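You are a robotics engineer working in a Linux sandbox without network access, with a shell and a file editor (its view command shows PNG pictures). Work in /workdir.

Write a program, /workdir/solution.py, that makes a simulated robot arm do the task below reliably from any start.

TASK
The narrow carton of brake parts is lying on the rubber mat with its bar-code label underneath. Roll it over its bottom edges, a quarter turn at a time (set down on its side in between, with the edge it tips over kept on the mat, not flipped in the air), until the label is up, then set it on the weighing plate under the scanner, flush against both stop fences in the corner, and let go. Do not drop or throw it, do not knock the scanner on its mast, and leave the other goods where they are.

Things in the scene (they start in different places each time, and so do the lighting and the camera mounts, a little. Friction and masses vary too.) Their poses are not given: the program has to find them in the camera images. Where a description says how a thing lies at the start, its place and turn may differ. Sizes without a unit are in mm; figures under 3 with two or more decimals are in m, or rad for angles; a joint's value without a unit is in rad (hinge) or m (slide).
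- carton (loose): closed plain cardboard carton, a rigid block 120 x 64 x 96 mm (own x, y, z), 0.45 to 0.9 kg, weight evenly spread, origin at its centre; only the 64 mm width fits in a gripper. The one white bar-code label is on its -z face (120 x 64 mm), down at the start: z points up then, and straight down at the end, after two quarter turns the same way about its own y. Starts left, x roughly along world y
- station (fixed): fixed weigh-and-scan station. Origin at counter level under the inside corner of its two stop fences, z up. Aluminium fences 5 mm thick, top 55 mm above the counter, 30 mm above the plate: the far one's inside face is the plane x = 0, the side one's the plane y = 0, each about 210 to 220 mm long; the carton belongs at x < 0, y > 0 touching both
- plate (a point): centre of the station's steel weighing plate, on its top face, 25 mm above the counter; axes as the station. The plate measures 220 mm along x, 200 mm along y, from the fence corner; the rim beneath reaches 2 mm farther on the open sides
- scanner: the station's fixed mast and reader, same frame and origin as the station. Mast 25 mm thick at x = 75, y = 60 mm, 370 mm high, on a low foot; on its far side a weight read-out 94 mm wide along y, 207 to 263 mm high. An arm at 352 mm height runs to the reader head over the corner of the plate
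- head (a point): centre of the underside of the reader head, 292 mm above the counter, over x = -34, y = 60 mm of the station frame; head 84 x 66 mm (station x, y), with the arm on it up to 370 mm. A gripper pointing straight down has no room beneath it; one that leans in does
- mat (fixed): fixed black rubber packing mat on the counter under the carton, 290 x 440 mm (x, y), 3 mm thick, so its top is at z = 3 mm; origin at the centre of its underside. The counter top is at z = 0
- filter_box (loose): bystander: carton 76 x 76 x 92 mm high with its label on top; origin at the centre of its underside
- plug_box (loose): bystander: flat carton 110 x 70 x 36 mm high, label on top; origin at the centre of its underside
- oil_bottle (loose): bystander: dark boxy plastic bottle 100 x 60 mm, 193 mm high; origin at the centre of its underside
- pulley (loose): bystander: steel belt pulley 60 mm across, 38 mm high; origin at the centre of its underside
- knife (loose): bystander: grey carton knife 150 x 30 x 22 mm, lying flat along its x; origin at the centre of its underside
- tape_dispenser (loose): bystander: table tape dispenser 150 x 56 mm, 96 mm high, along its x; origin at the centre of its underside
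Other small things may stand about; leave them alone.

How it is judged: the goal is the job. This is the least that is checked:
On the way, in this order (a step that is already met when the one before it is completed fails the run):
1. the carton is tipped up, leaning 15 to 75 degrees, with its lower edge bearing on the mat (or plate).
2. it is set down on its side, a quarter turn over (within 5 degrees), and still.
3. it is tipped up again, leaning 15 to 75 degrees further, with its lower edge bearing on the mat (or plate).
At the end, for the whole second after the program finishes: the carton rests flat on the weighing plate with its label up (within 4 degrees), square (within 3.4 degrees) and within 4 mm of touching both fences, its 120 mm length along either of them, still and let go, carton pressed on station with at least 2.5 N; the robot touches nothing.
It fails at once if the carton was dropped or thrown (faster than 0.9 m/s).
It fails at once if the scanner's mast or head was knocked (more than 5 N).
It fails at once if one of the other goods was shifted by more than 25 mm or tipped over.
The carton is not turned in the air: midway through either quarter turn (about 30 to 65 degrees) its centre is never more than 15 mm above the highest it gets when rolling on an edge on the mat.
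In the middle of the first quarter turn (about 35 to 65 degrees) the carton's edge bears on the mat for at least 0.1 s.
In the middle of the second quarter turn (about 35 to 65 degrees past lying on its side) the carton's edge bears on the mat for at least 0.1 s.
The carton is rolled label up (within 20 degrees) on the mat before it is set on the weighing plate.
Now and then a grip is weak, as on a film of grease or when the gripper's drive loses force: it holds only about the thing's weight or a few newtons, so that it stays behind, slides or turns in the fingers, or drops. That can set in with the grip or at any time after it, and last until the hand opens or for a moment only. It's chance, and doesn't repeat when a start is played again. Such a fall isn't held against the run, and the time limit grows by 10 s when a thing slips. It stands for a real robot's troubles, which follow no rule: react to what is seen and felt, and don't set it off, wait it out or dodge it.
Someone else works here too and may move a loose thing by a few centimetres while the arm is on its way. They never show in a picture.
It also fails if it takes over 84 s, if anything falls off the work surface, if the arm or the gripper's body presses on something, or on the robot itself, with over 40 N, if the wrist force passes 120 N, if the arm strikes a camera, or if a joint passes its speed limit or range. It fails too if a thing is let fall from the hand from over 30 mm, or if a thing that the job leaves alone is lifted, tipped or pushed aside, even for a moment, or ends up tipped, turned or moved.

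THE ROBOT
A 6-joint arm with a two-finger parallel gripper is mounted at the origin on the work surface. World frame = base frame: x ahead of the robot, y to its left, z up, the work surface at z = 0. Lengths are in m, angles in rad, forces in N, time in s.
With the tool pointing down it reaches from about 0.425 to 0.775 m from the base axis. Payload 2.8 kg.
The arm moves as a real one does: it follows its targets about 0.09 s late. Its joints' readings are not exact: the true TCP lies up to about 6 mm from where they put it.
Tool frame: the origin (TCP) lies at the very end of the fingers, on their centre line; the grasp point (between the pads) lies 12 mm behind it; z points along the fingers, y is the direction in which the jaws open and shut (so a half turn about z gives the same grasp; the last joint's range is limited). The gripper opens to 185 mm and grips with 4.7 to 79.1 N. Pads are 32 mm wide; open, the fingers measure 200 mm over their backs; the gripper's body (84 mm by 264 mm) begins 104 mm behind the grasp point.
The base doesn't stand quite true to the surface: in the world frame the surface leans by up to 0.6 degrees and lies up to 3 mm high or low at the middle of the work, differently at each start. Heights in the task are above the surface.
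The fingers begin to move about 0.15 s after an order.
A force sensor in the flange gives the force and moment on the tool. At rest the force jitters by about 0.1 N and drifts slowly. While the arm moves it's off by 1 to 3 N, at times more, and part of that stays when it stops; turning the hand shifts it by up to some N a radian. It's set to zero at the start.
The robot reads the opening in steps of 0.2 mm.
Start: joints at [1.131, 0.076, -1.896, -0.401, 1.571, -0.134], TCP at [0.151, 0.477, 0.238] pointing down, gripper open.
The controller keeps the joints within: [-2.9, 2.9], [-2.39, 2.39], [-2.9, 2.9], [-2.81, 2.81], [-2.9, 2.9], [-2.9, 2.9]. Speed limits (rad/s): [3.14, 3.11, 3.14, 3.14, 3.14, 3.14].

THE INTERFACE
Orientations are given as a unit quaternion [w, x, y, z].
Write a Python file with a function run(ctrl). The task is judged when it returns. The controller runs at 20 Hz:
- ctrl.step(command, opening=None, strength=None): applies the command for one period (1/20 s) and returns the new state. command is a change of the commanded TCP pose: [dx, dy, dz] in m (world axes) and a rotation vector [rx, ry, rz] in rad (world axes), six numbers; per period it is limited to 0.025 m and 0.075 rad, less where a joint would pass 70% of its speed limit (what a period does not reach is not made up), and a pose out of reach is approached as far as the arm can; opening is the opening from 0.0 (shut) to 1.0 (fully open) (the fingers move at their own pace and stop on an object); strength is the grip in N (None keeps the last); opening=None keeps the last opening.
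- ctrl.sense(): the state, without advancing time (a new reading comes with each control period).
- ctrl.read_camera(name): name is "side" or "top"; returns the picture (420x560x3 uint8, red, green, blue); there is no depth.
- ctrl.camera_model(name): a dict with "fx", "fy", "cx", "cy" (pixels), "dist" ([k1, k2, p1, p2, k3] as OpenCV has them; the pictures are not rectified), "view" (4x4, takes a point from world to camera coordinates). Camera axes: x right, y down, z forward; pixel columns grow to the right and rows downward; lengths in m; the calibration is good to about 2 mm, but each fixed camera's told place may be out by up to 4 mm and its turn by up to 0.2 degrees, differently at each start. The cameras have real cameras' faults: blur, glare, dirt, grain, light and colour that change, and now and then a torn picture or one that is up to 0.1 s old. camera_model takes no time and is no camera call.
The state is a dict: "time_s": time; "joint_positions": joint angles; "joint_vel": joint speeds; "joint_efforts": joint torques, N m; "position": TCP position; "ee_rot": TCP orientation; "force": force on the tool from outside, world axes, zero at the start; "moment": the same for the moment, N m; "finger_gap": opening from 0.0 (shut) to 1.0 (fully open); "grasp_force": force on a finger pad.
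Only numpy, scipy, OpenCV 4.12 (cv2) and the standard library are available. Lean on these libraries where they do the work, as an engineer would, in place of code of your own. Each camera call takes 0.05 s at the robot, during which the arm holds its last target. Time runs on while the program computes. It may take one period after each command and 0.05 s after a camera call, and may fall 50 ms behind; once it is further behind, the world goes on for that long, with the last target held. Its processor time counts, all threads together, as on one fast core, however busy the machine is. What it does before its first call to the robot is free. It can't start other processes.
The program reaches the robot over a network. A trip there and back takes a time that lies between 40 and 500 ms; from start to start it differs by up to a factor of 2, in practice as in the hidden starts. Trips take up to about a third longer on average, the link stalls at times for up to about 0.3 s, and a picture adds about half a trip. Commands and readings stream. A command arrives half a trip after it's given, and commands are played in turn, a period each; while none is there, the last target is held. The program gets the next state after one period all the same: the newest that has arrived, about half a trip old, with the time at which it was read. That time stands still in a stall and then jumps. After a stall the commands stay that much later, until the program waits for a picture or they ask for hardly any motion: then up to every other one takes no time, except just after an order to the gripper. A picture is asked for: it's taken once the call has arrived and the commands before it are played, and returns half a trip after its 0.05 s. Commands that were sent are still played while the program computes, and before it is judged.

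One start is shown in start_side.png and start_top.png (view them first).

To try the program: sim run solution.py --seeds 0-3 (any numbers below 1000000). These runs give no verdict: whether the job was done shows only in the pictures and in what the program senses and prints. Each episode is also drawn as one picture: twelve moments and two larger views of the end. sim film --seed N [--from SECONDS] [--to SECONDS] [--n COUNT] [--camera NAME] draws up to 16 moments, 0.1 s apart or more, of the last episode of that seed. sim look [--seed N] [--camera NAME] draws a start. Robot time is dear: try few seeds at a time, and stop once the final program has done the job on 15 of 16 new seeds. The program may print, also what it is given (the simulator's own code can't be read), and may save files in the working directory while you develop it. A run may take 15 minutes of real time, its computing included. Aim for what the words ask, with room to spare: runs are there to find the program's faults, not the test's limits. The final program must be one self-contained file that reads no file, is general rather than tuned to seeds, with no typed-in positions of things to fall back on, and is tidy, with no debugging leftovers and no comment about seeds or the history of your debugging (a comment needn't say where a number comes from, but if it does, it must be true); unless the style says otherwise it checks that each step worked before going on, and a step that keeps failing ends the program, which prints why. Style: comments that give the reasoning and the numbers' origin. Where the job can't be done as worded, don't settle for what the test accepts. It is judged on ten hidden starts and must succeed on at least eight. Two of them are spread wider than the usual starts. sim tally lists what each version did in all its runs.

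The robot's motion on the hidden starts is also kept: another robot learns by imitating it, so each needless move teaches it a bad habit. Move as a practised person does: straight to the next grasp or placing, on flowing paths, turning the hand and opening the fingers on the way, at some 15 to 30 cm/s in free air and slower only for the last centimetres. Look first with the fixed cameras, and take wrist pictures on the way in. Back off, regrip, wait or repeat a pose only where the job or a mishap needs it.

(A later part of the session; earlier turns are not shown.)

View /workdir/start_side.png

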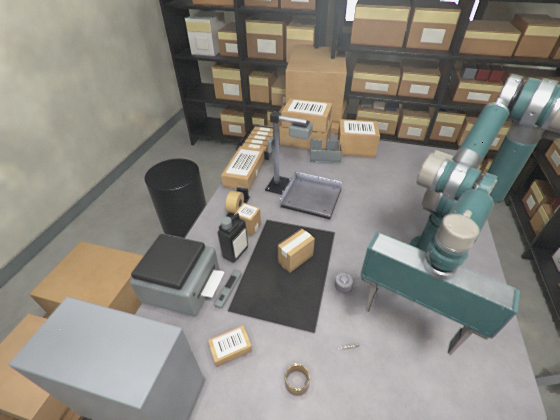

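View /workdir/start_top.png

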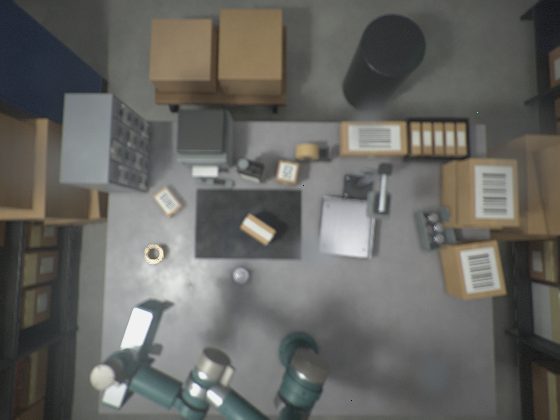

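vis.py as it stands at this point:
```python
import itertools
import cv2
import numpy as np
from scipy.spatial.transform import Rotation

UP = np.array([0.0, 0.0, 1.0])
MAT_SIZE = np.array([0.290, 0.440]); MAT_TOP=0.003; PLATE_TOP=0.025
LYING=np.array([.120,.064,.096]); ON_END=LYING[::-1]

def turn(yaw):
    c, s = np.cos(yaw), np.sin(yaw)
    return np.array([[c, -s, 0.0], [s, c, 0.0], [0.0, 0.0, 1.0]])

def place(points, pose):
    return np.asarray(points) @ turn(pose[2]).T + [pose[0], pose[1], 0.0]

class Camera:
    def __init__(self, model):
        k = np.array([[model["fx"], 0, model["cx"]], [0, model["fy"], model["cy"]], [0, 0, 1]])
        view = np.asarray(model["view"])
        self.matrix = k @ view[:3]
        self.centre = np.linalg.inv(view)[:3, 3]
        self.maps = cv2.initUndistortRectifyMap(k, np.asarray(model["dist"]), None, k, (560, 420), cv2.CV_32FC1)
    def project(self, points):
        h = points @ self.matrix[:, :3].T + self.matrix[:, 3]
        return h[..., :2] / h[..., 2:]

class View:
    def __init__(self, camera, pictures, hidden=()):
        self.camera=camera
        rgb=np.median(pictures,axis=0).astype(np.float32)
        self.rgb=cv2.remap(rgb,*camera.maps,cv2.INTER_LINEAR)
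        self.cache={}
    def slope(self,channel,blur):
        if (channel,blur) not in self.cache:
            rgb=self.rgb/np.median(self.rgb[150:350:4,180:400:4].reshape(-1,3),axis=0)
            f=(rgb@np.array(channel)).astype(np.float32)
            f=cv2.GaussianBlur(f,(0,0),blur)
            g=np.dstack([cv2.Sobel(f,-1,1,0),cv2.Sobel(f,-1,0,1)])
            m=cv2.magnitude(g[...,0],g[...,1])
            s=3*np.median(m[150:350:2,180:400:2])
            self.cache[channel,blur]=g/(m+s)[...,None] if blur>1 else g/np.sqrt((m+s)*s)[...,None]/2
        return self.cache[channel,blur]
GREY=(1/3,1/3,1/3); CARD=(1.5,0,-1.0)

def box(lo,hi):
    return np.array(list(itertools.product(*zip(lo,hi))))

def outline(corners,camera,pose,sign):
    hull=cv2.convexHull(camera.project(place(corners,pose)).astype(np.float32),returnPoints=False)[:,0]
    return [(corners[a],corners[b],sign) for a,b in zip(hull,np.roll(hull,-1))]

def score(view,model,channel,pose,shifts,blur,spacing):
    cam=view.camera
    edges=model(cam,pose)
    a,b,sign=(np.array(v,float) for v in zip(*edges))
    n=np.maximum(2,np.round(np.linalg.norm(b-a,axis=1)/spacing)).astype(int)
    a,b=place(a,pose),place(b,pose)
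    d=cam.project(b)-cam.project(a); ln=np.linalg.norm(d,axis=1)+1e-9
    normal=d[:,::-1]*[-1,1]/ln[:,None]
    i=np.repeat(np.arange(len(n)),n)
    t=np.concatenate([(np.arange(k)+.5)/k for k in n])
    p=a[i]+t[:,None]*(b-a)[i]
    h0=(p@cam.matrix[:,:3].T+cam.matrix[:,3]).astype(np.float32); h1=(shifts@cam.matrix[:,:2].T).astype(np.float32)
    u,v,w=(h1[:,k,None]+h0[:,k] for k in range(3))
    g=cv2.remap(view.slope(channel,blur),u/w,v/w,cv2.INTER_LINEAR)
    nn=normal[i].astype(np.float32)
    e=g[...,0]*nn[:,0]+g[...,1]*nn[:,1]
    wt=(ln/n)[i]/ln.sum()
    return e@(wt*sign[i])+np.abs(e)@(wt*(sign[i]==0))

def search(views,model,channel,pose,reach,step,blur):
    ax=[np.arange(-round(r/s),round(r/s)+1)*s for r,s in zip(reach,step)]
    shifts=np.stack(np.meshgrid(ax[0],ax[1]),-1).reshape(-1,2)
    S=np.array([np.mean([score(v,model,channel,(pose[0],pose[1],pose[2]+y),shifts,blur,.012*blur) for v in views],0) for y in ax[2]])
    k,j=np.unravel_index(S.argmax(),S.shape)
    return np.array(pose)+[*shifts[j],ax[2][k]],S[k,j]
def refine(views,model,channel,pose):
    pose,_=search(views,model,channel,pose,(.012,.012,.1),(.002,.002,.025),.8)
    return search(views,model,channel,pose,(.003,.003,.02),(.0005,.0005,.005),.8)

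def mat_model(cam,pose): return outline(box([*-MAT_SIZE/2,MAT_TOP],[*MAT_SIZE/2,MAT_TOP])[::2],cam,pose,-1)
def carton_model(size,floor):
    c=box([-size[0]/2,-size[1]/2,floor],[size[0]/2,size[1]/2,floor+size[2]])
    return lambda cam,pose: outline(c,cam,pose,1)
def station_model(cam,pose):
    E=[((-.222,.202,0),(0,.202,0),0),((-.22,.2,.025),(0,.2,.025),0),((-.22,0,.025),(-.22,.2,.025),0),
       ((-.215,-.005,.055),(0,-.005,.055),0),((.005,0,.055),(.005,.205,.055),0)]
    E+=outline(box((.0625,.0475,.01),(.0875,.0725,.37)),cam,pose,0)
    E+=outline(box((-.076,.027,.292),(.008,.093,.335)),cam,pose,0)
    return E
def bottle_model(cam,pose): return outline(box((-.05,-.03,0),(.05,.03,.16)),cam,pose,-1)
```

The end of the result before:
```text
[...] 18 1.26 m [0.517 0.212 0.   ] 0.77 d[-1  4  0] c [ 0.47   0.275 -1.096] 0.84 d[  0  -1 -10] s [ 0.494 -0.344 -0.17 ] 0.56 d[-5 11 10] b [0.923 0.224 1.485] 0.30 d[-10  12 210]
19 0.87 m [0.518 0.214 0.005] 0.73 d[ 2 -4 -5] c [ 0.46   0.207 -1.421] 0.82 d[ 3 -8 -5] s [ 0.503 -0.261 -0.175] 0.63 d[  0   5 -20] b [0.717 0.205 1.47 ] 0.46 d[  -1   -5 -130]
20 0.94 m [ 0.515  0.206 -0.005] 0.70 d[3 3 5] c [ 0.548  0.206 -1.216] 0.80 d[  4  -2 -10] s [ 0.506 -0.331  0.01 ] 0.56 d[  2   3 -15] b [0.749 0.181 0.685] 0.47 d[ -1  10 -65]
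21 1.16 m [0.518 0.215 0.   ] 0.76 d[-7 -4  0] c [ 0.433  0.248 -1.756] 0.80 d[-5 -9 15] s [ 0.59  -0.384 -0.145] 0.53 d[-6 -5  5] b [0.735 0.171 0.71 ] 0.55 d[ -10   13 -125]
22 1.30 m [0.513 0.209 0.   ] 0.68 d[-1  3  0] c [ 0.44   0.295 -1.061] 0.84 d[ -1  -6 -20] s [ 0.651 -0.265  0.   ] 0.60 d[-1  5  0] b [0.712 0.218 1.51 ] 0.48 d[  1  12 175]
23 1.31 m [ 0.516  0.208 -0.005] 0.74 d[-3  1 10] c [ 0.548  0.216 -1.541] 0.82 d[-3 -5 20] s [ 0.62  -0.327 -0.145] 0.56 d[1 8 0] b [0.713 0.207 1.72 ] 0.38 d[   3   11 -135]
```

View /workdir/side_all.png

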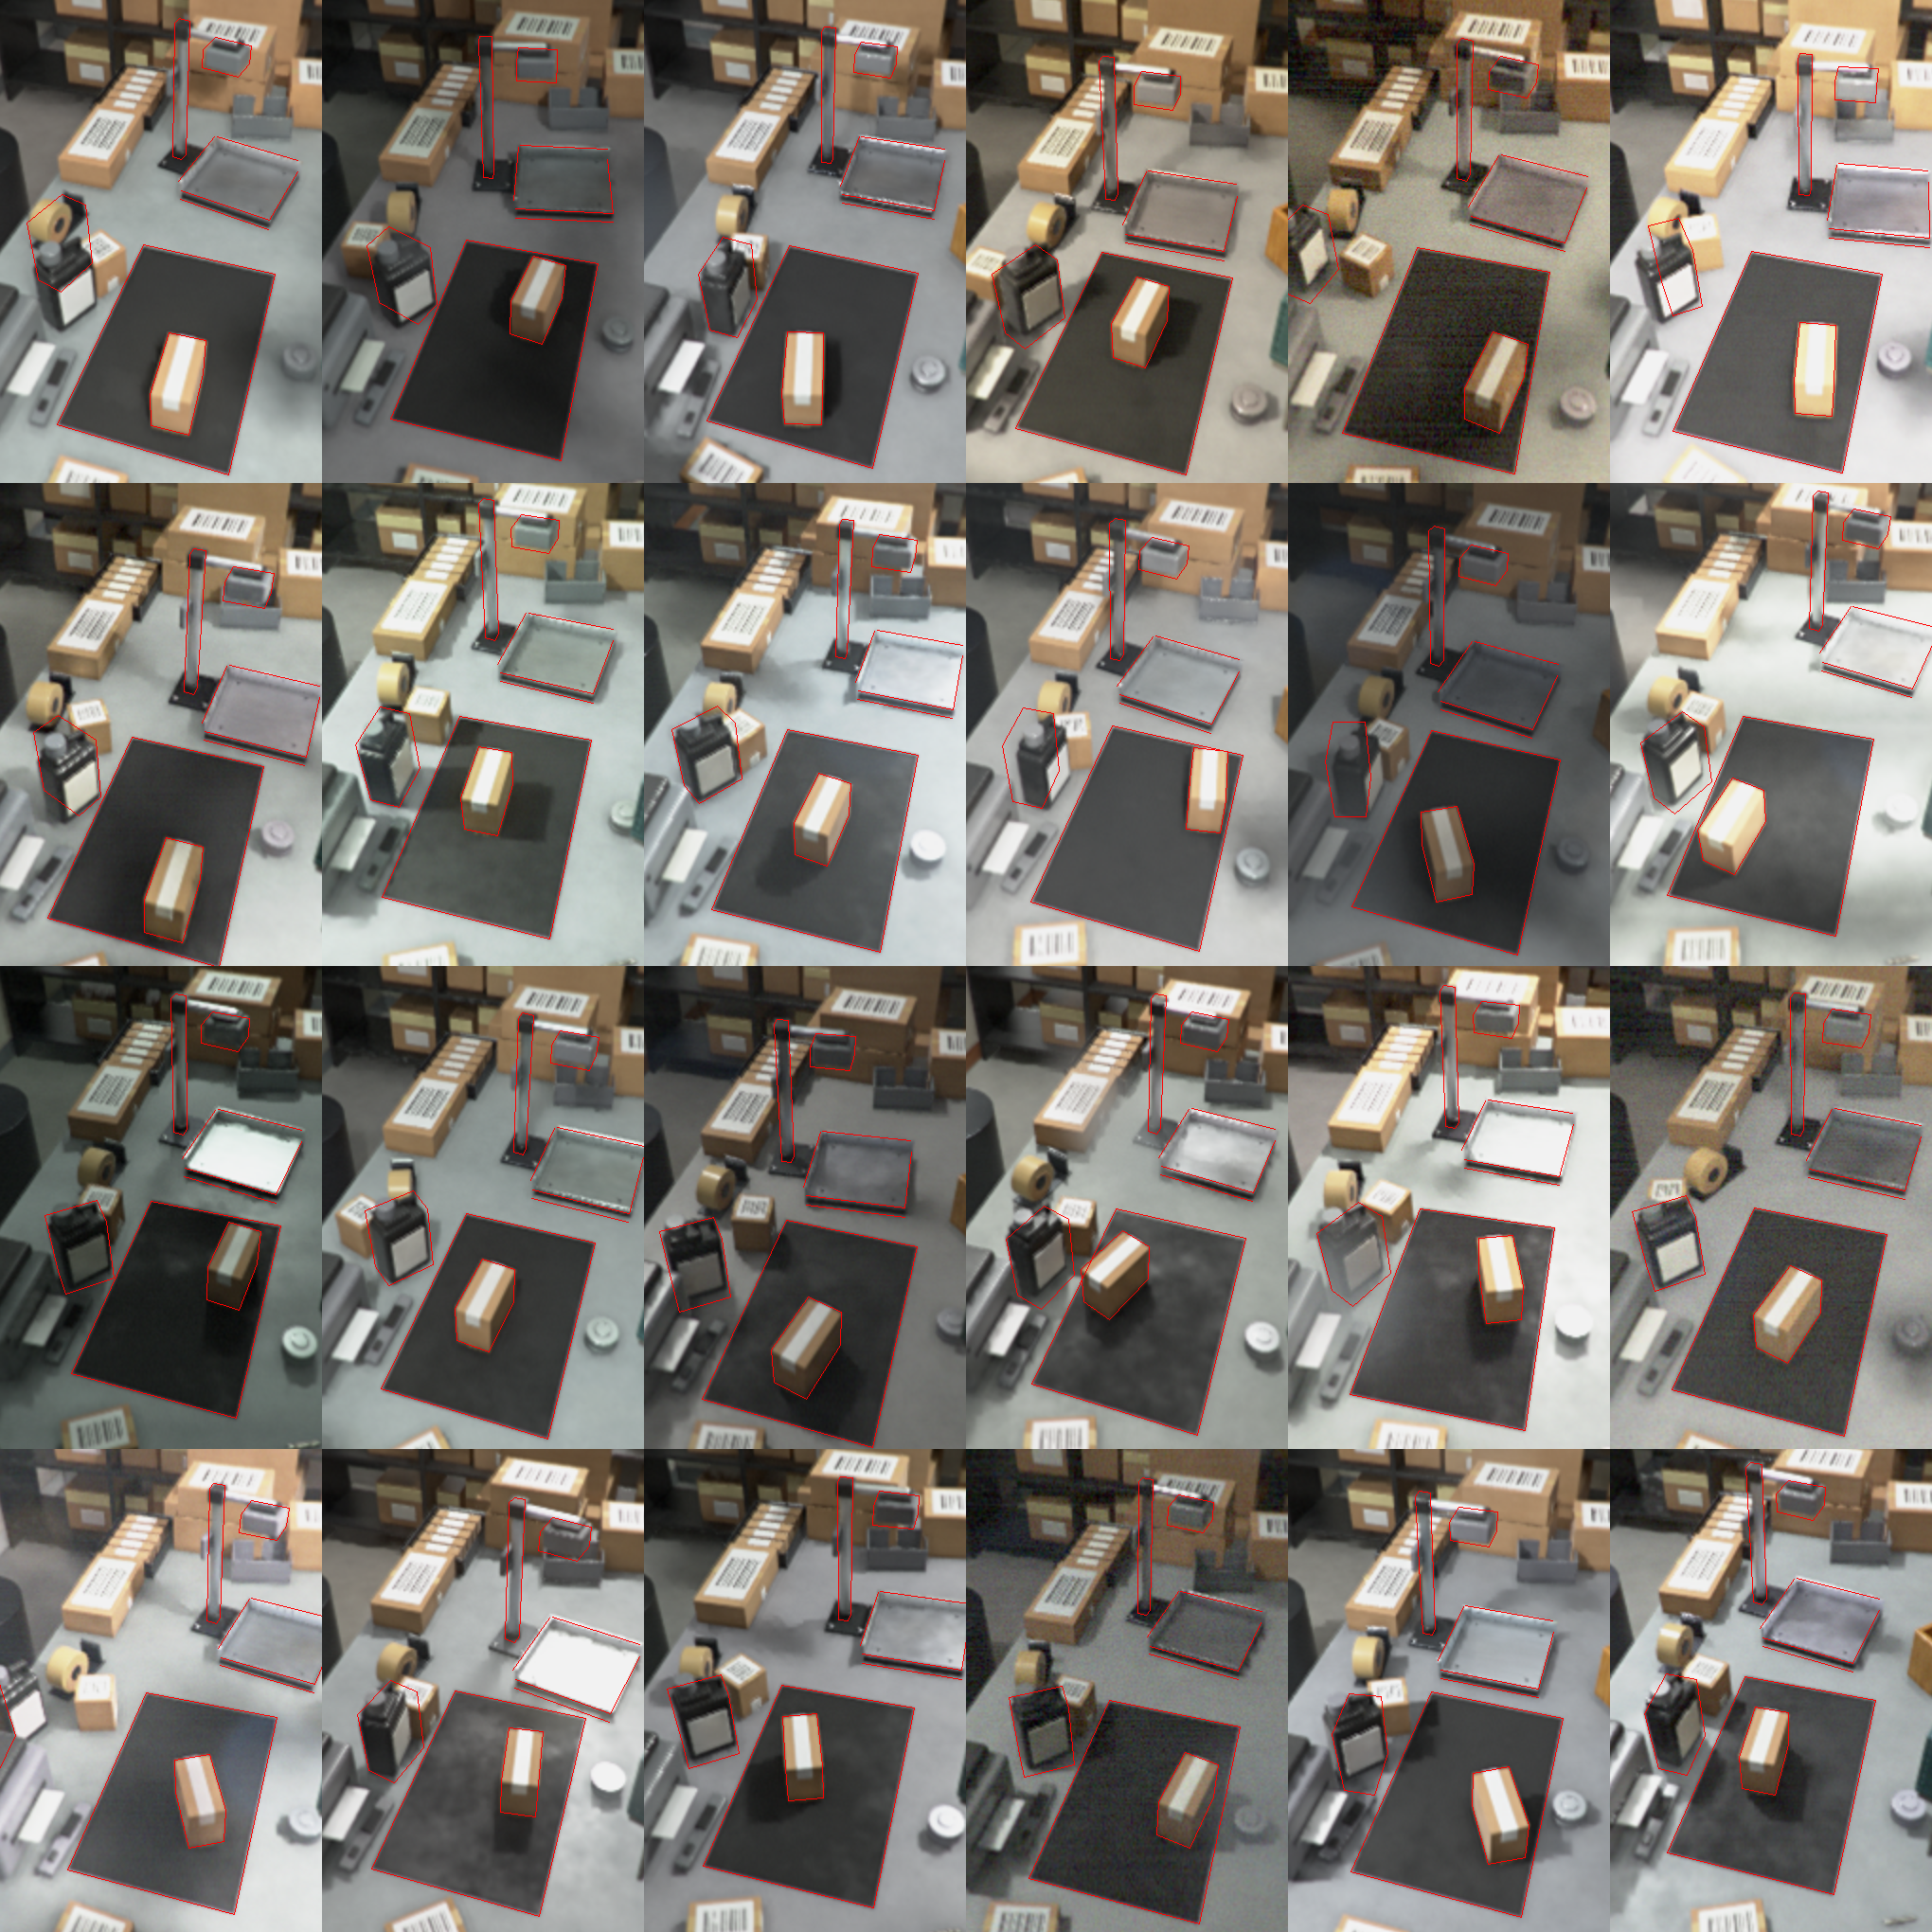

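```bash
cd /workdir; cat > t2.py <<'E'
from vis import *
import pickle
R=pickle.load(open('fits.pkl','rb'))
def rect(v,pose,o,ex,ey,w,h,res=.0007):
    g=np.array(o)+np.arange(w)[None,:,None]*res*np.array(ex)+np.arange(h)[:,None,None]*res*np.array(ey)
    q=v.camera.project(place(g,pose)).astype(np.float32)
    im=cv2.remap(v.rgb,q,None,cv2.INTER_CUBIC); return im/np.median(v.rgb[150:350,180:400])*120
A=[0]*3;C=[];B=[]
for s in range(24):
    d=pickle.load(open(f'data/s{s}.pkl','rb'))
    V=[View(Camera(d['cam'][n]),d['img'][n]) for n in('top','side')]
    for i in range(2): A[i]+=rect(V[i],R[s]['s'][i][0],(.17,.25,.025),(0,-1,0),(-1,0,0),600,620)/24
    A[2]+=rect(V[0],R[s]['s'][0][0],(.17,.25,.008),(0,-1,0),(-1,0,0),600,620)/24
    if s in(0,1,2,3,7,8,14,21):
      for k,L,mod in(('c',C,carton_model(LYING,MAT_TOP)),('b',B,bottle_model)):
        o=[]
        for i,v in enumerate(V):
            p=R[s][k][i][0];c=v.camera.project(np.array([p[0],p[1],.05 if k=='c' else .09])).astype(int)-30
            im=cv2.resize(v.rgb[c[1]:c[1]+60,c[0]:c[0]+60,::-1].astype(np.uint8),None,fx=4,fy=4,interpolation=cv2.INTER_CUBIC)
            for a,b,_ in mod(v.camera,p):
                q=((v.camera.project(place([a,b],p))-c)*4+1.5).round().astype(int);cv2.line(im,q[0],q[1],(0,0,255),1)
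            o.append(im)
        L.append(np.vstack(o))
cv2.imwrite('a.png',np.hstack(A)[...,::-1]);cv2.imwrite('b.png',np.vstack([np.hstack(C),np.hstack(B)]))
for v in V: print(v.camera.centre)
E
python3 t2.py 2>&1 | grep -v WARN
```

View /workdir/a.png

View /workdir/b.png

```text
[0.48099433 0.07300208 1.35548062]
[0.31848007 0.88316147 0.95639626]
```

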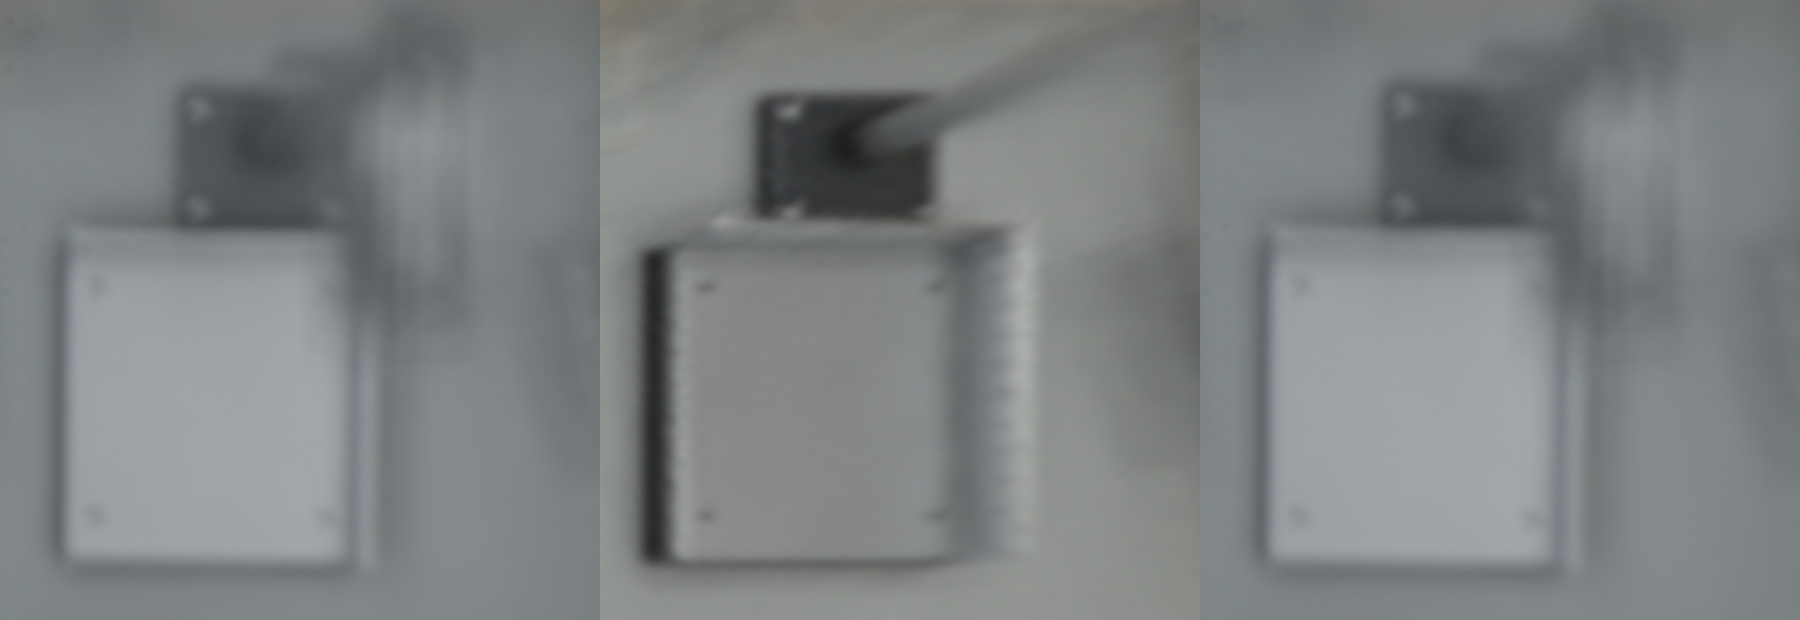

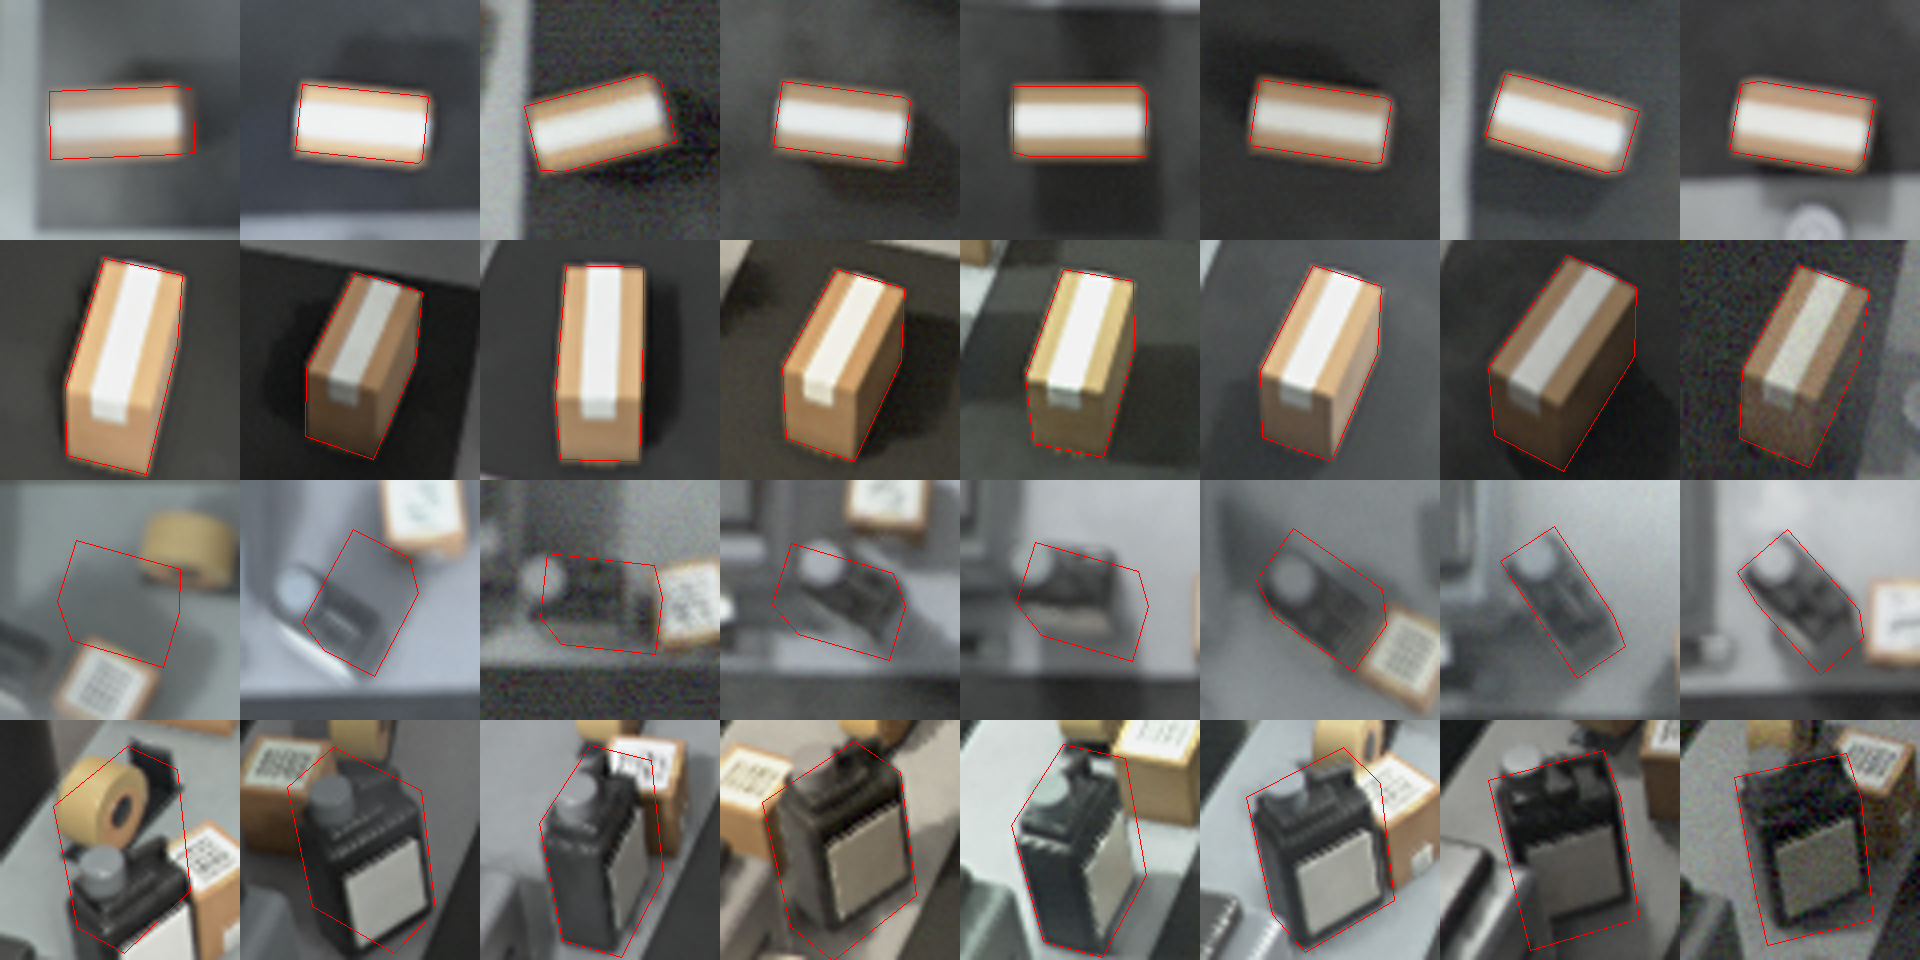

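```bash
cd /workdir; python3 - <<'E'
s=open('vis.py').read()
s=s[:s.index('def station_model')]+'''
def station_model(cam,pose):
    E=[((-.22,0,.025),(-.22,.2,.025),0),
       ((-.215,-.005,.055),(0,-.005,.055),0),((.005,0,.055),(.005,.205,.055),0),
       ((.015,.12,.004),(.112,.12,.004),0),((.112,0,.008),(.112,.12,.008),0)]
    E+=outline(box((-.222,.202,0),(0,.202,.02)),cam,pose,-1)
    E+=outline(box((.0625,.0475,.01),(.0875,.0725,.37)),cam,pose,0)
    E+=outline(box((-.076,.027,.292),(.008,.093,.33)),cam,pose,0)
    return E
BP=np.array([.044,.024,.14,.036,.02,.11])
def bottle_model(cam,pose):
    a,b,h,la,l0,l1=BP
    side=np.sign((cam.centre-[pose[0],pose[1],0])@turn(pose[2])[:,1])*b
    return outline(box((-a,-b,0),(a,b,h)),cam,pose,-1)+outline(box((-la,side,l0),(la,side,l1)),cam,pose,1)
'''
s=s.replace("            f=(rgb@","            if blur<1: rgb=rgb**GAMMA\n            f=(rgb@").replace("GREY=(","import os\nGAMMA=float(os.environ.get('G',2.2))\nGREY=(")
open('vis.py','w').write(s)
E
cat > t3.py <<'E'
import pickle,numpy as np
R=pickle.load(open('fits.pkl','rb'))
d=lambda k:np.array([r[k][1][0]-r[k][0][0] for r in R])*1000
for k in 'cs':
    e=d(k)-d('m');print(k,e.mean(0).round(1),e.std(0).round(1))
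for i in (0,1): print('mat',np.mean([r['m'][i][0] for r in R],0),np.std([r['m'][i][0] for r in R],0))
print(np.std([(r['m'][0][0]+r['m'][1][0])/2 for r in R],0))
E
export OMP_NUM_THREADS=1; for g in 1 1.6; do G=$g python3 t1.py >/dev/null; python3 t3.py; done;  python3 t1.py | cut -c1-4,130-; python3 t3.py; python3 t2.py >/dev/null 2>&1
```

View /workdir/side_all.png

```text
c [ 0.4 -4.7  4.6] [ 0.9  1.6 15.9]
s [ 1.4 -1.5 14.8] [ 2.6  4.6 13.9]
mat [5.15583333e-01 2.11416667e-01 2.08333333e-04] [0.0026405  0.00289276 0.00305477]
mat [0.5154375  0.21145833 0.00104167] [0.00279997 0.00296127 0.00203058]
[0.00194786 0.00230291 0.0014878 ]
c [ 0.5 -5.3  5.2] [ 0.9  1.5 12.9]
s [ 1.5 -2.  14.4] [ 2.5  4.7 13.3]
mat [0.51547917 0.2113125  0.        ] [0.00258392 0.00292194 0.00322749]
mat [0.51533333 0.21177083 0.00145833] [0.00274115 0.00297552 0.00227265]
[0.00187474 0.00230338 0.0016893 ]
0 1.20] b [0.734 0.194 0.99 ] 0.36 d[-4 10 85]
1 1.10] b [0.708 0.201 0.91 ] 0.41 d[ 0  2 30]
2 1.[0.714 0.181 1.395] 0.29 d[ 1 20 65]
3 2. b [0.711 0.179 0.92 ] 0.34 d[10 18 50]
4 2.[0.856 0.121 1.515] 0.29 d[   3   -4 -155]
5 1.[0.753 0.158 0.885] 0.38 d[11 16 85]
6 2.[0.718 0.201 1.12 ] 0.37 d[ -8  -9 -25]
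7 1.[0.724 0.187 1.28 ] 0.41 d[  5  24 180]
8 1. b [0.762 0.166 0.88 ] 0.40 d[-1  3 40]
9 2. 5] b [0.732 0.187 1.34 ] 0.31 d[-10  21  70]
10 1 20] b [0.73  0.193 1.355] 0.29 d[ -5  17 155]
11 1.722 0.196 1.08 ] 0.40 d[  6   8 120]
12 1] b [0.72  0.214 0.765] 0.36 d[  4   4 105]
13 2] b [0.72  0.151 0.895] 0.45 d[  5  17 105]
14 2] b [0.745 0.204 0.66 ] 0.36 d[18  6 60]
15 2 50] b [0.726 0.191 1.055] 0.31 d[ 5 20 65]
16 1 15] b [0.739 0.205 0.99 ] 0.27 d[ -5 -15  50]
17 1 15] b [0.736 0.185 0.79 ] 0.44 d[18  5 60]
18 1 25] b [0.861 0.149 0.925] 0.29 d[ 10  16 190]
19 1 10] b [0.725 0.192 1.375] 0.36 d[ -3  14 -95]
20 1] b [0.74  0.175 0.68 ] 0.39 d[ 11   6 100]
21 1] b [0.727 0.155 0.79 ] 0.45 d[ 4 15 25]
22 1  0] b [0.719 0.195 0.745] 0.37 d[10 17 45]
23 1 25] b [0.727 0.198 1.28 ] 0.34 d[ -5  16 105]
c [ 0.3 -5.3  6.5] [ 1.   1.5 11.9]
s [ 1.4 -2.4 14.4] [ 2.5  4.8 13.3]
mat [ 5.15354167e-01  2.11312500e-01 -2.08333333e-04] [0.00262393 0.00291123 0.00305477]
mat [0.51529167 0.21189583 0.00145833] [0.00274968 0.00295444 0.00227265]
[0.00185332 0.00227408 0.00165359]
```

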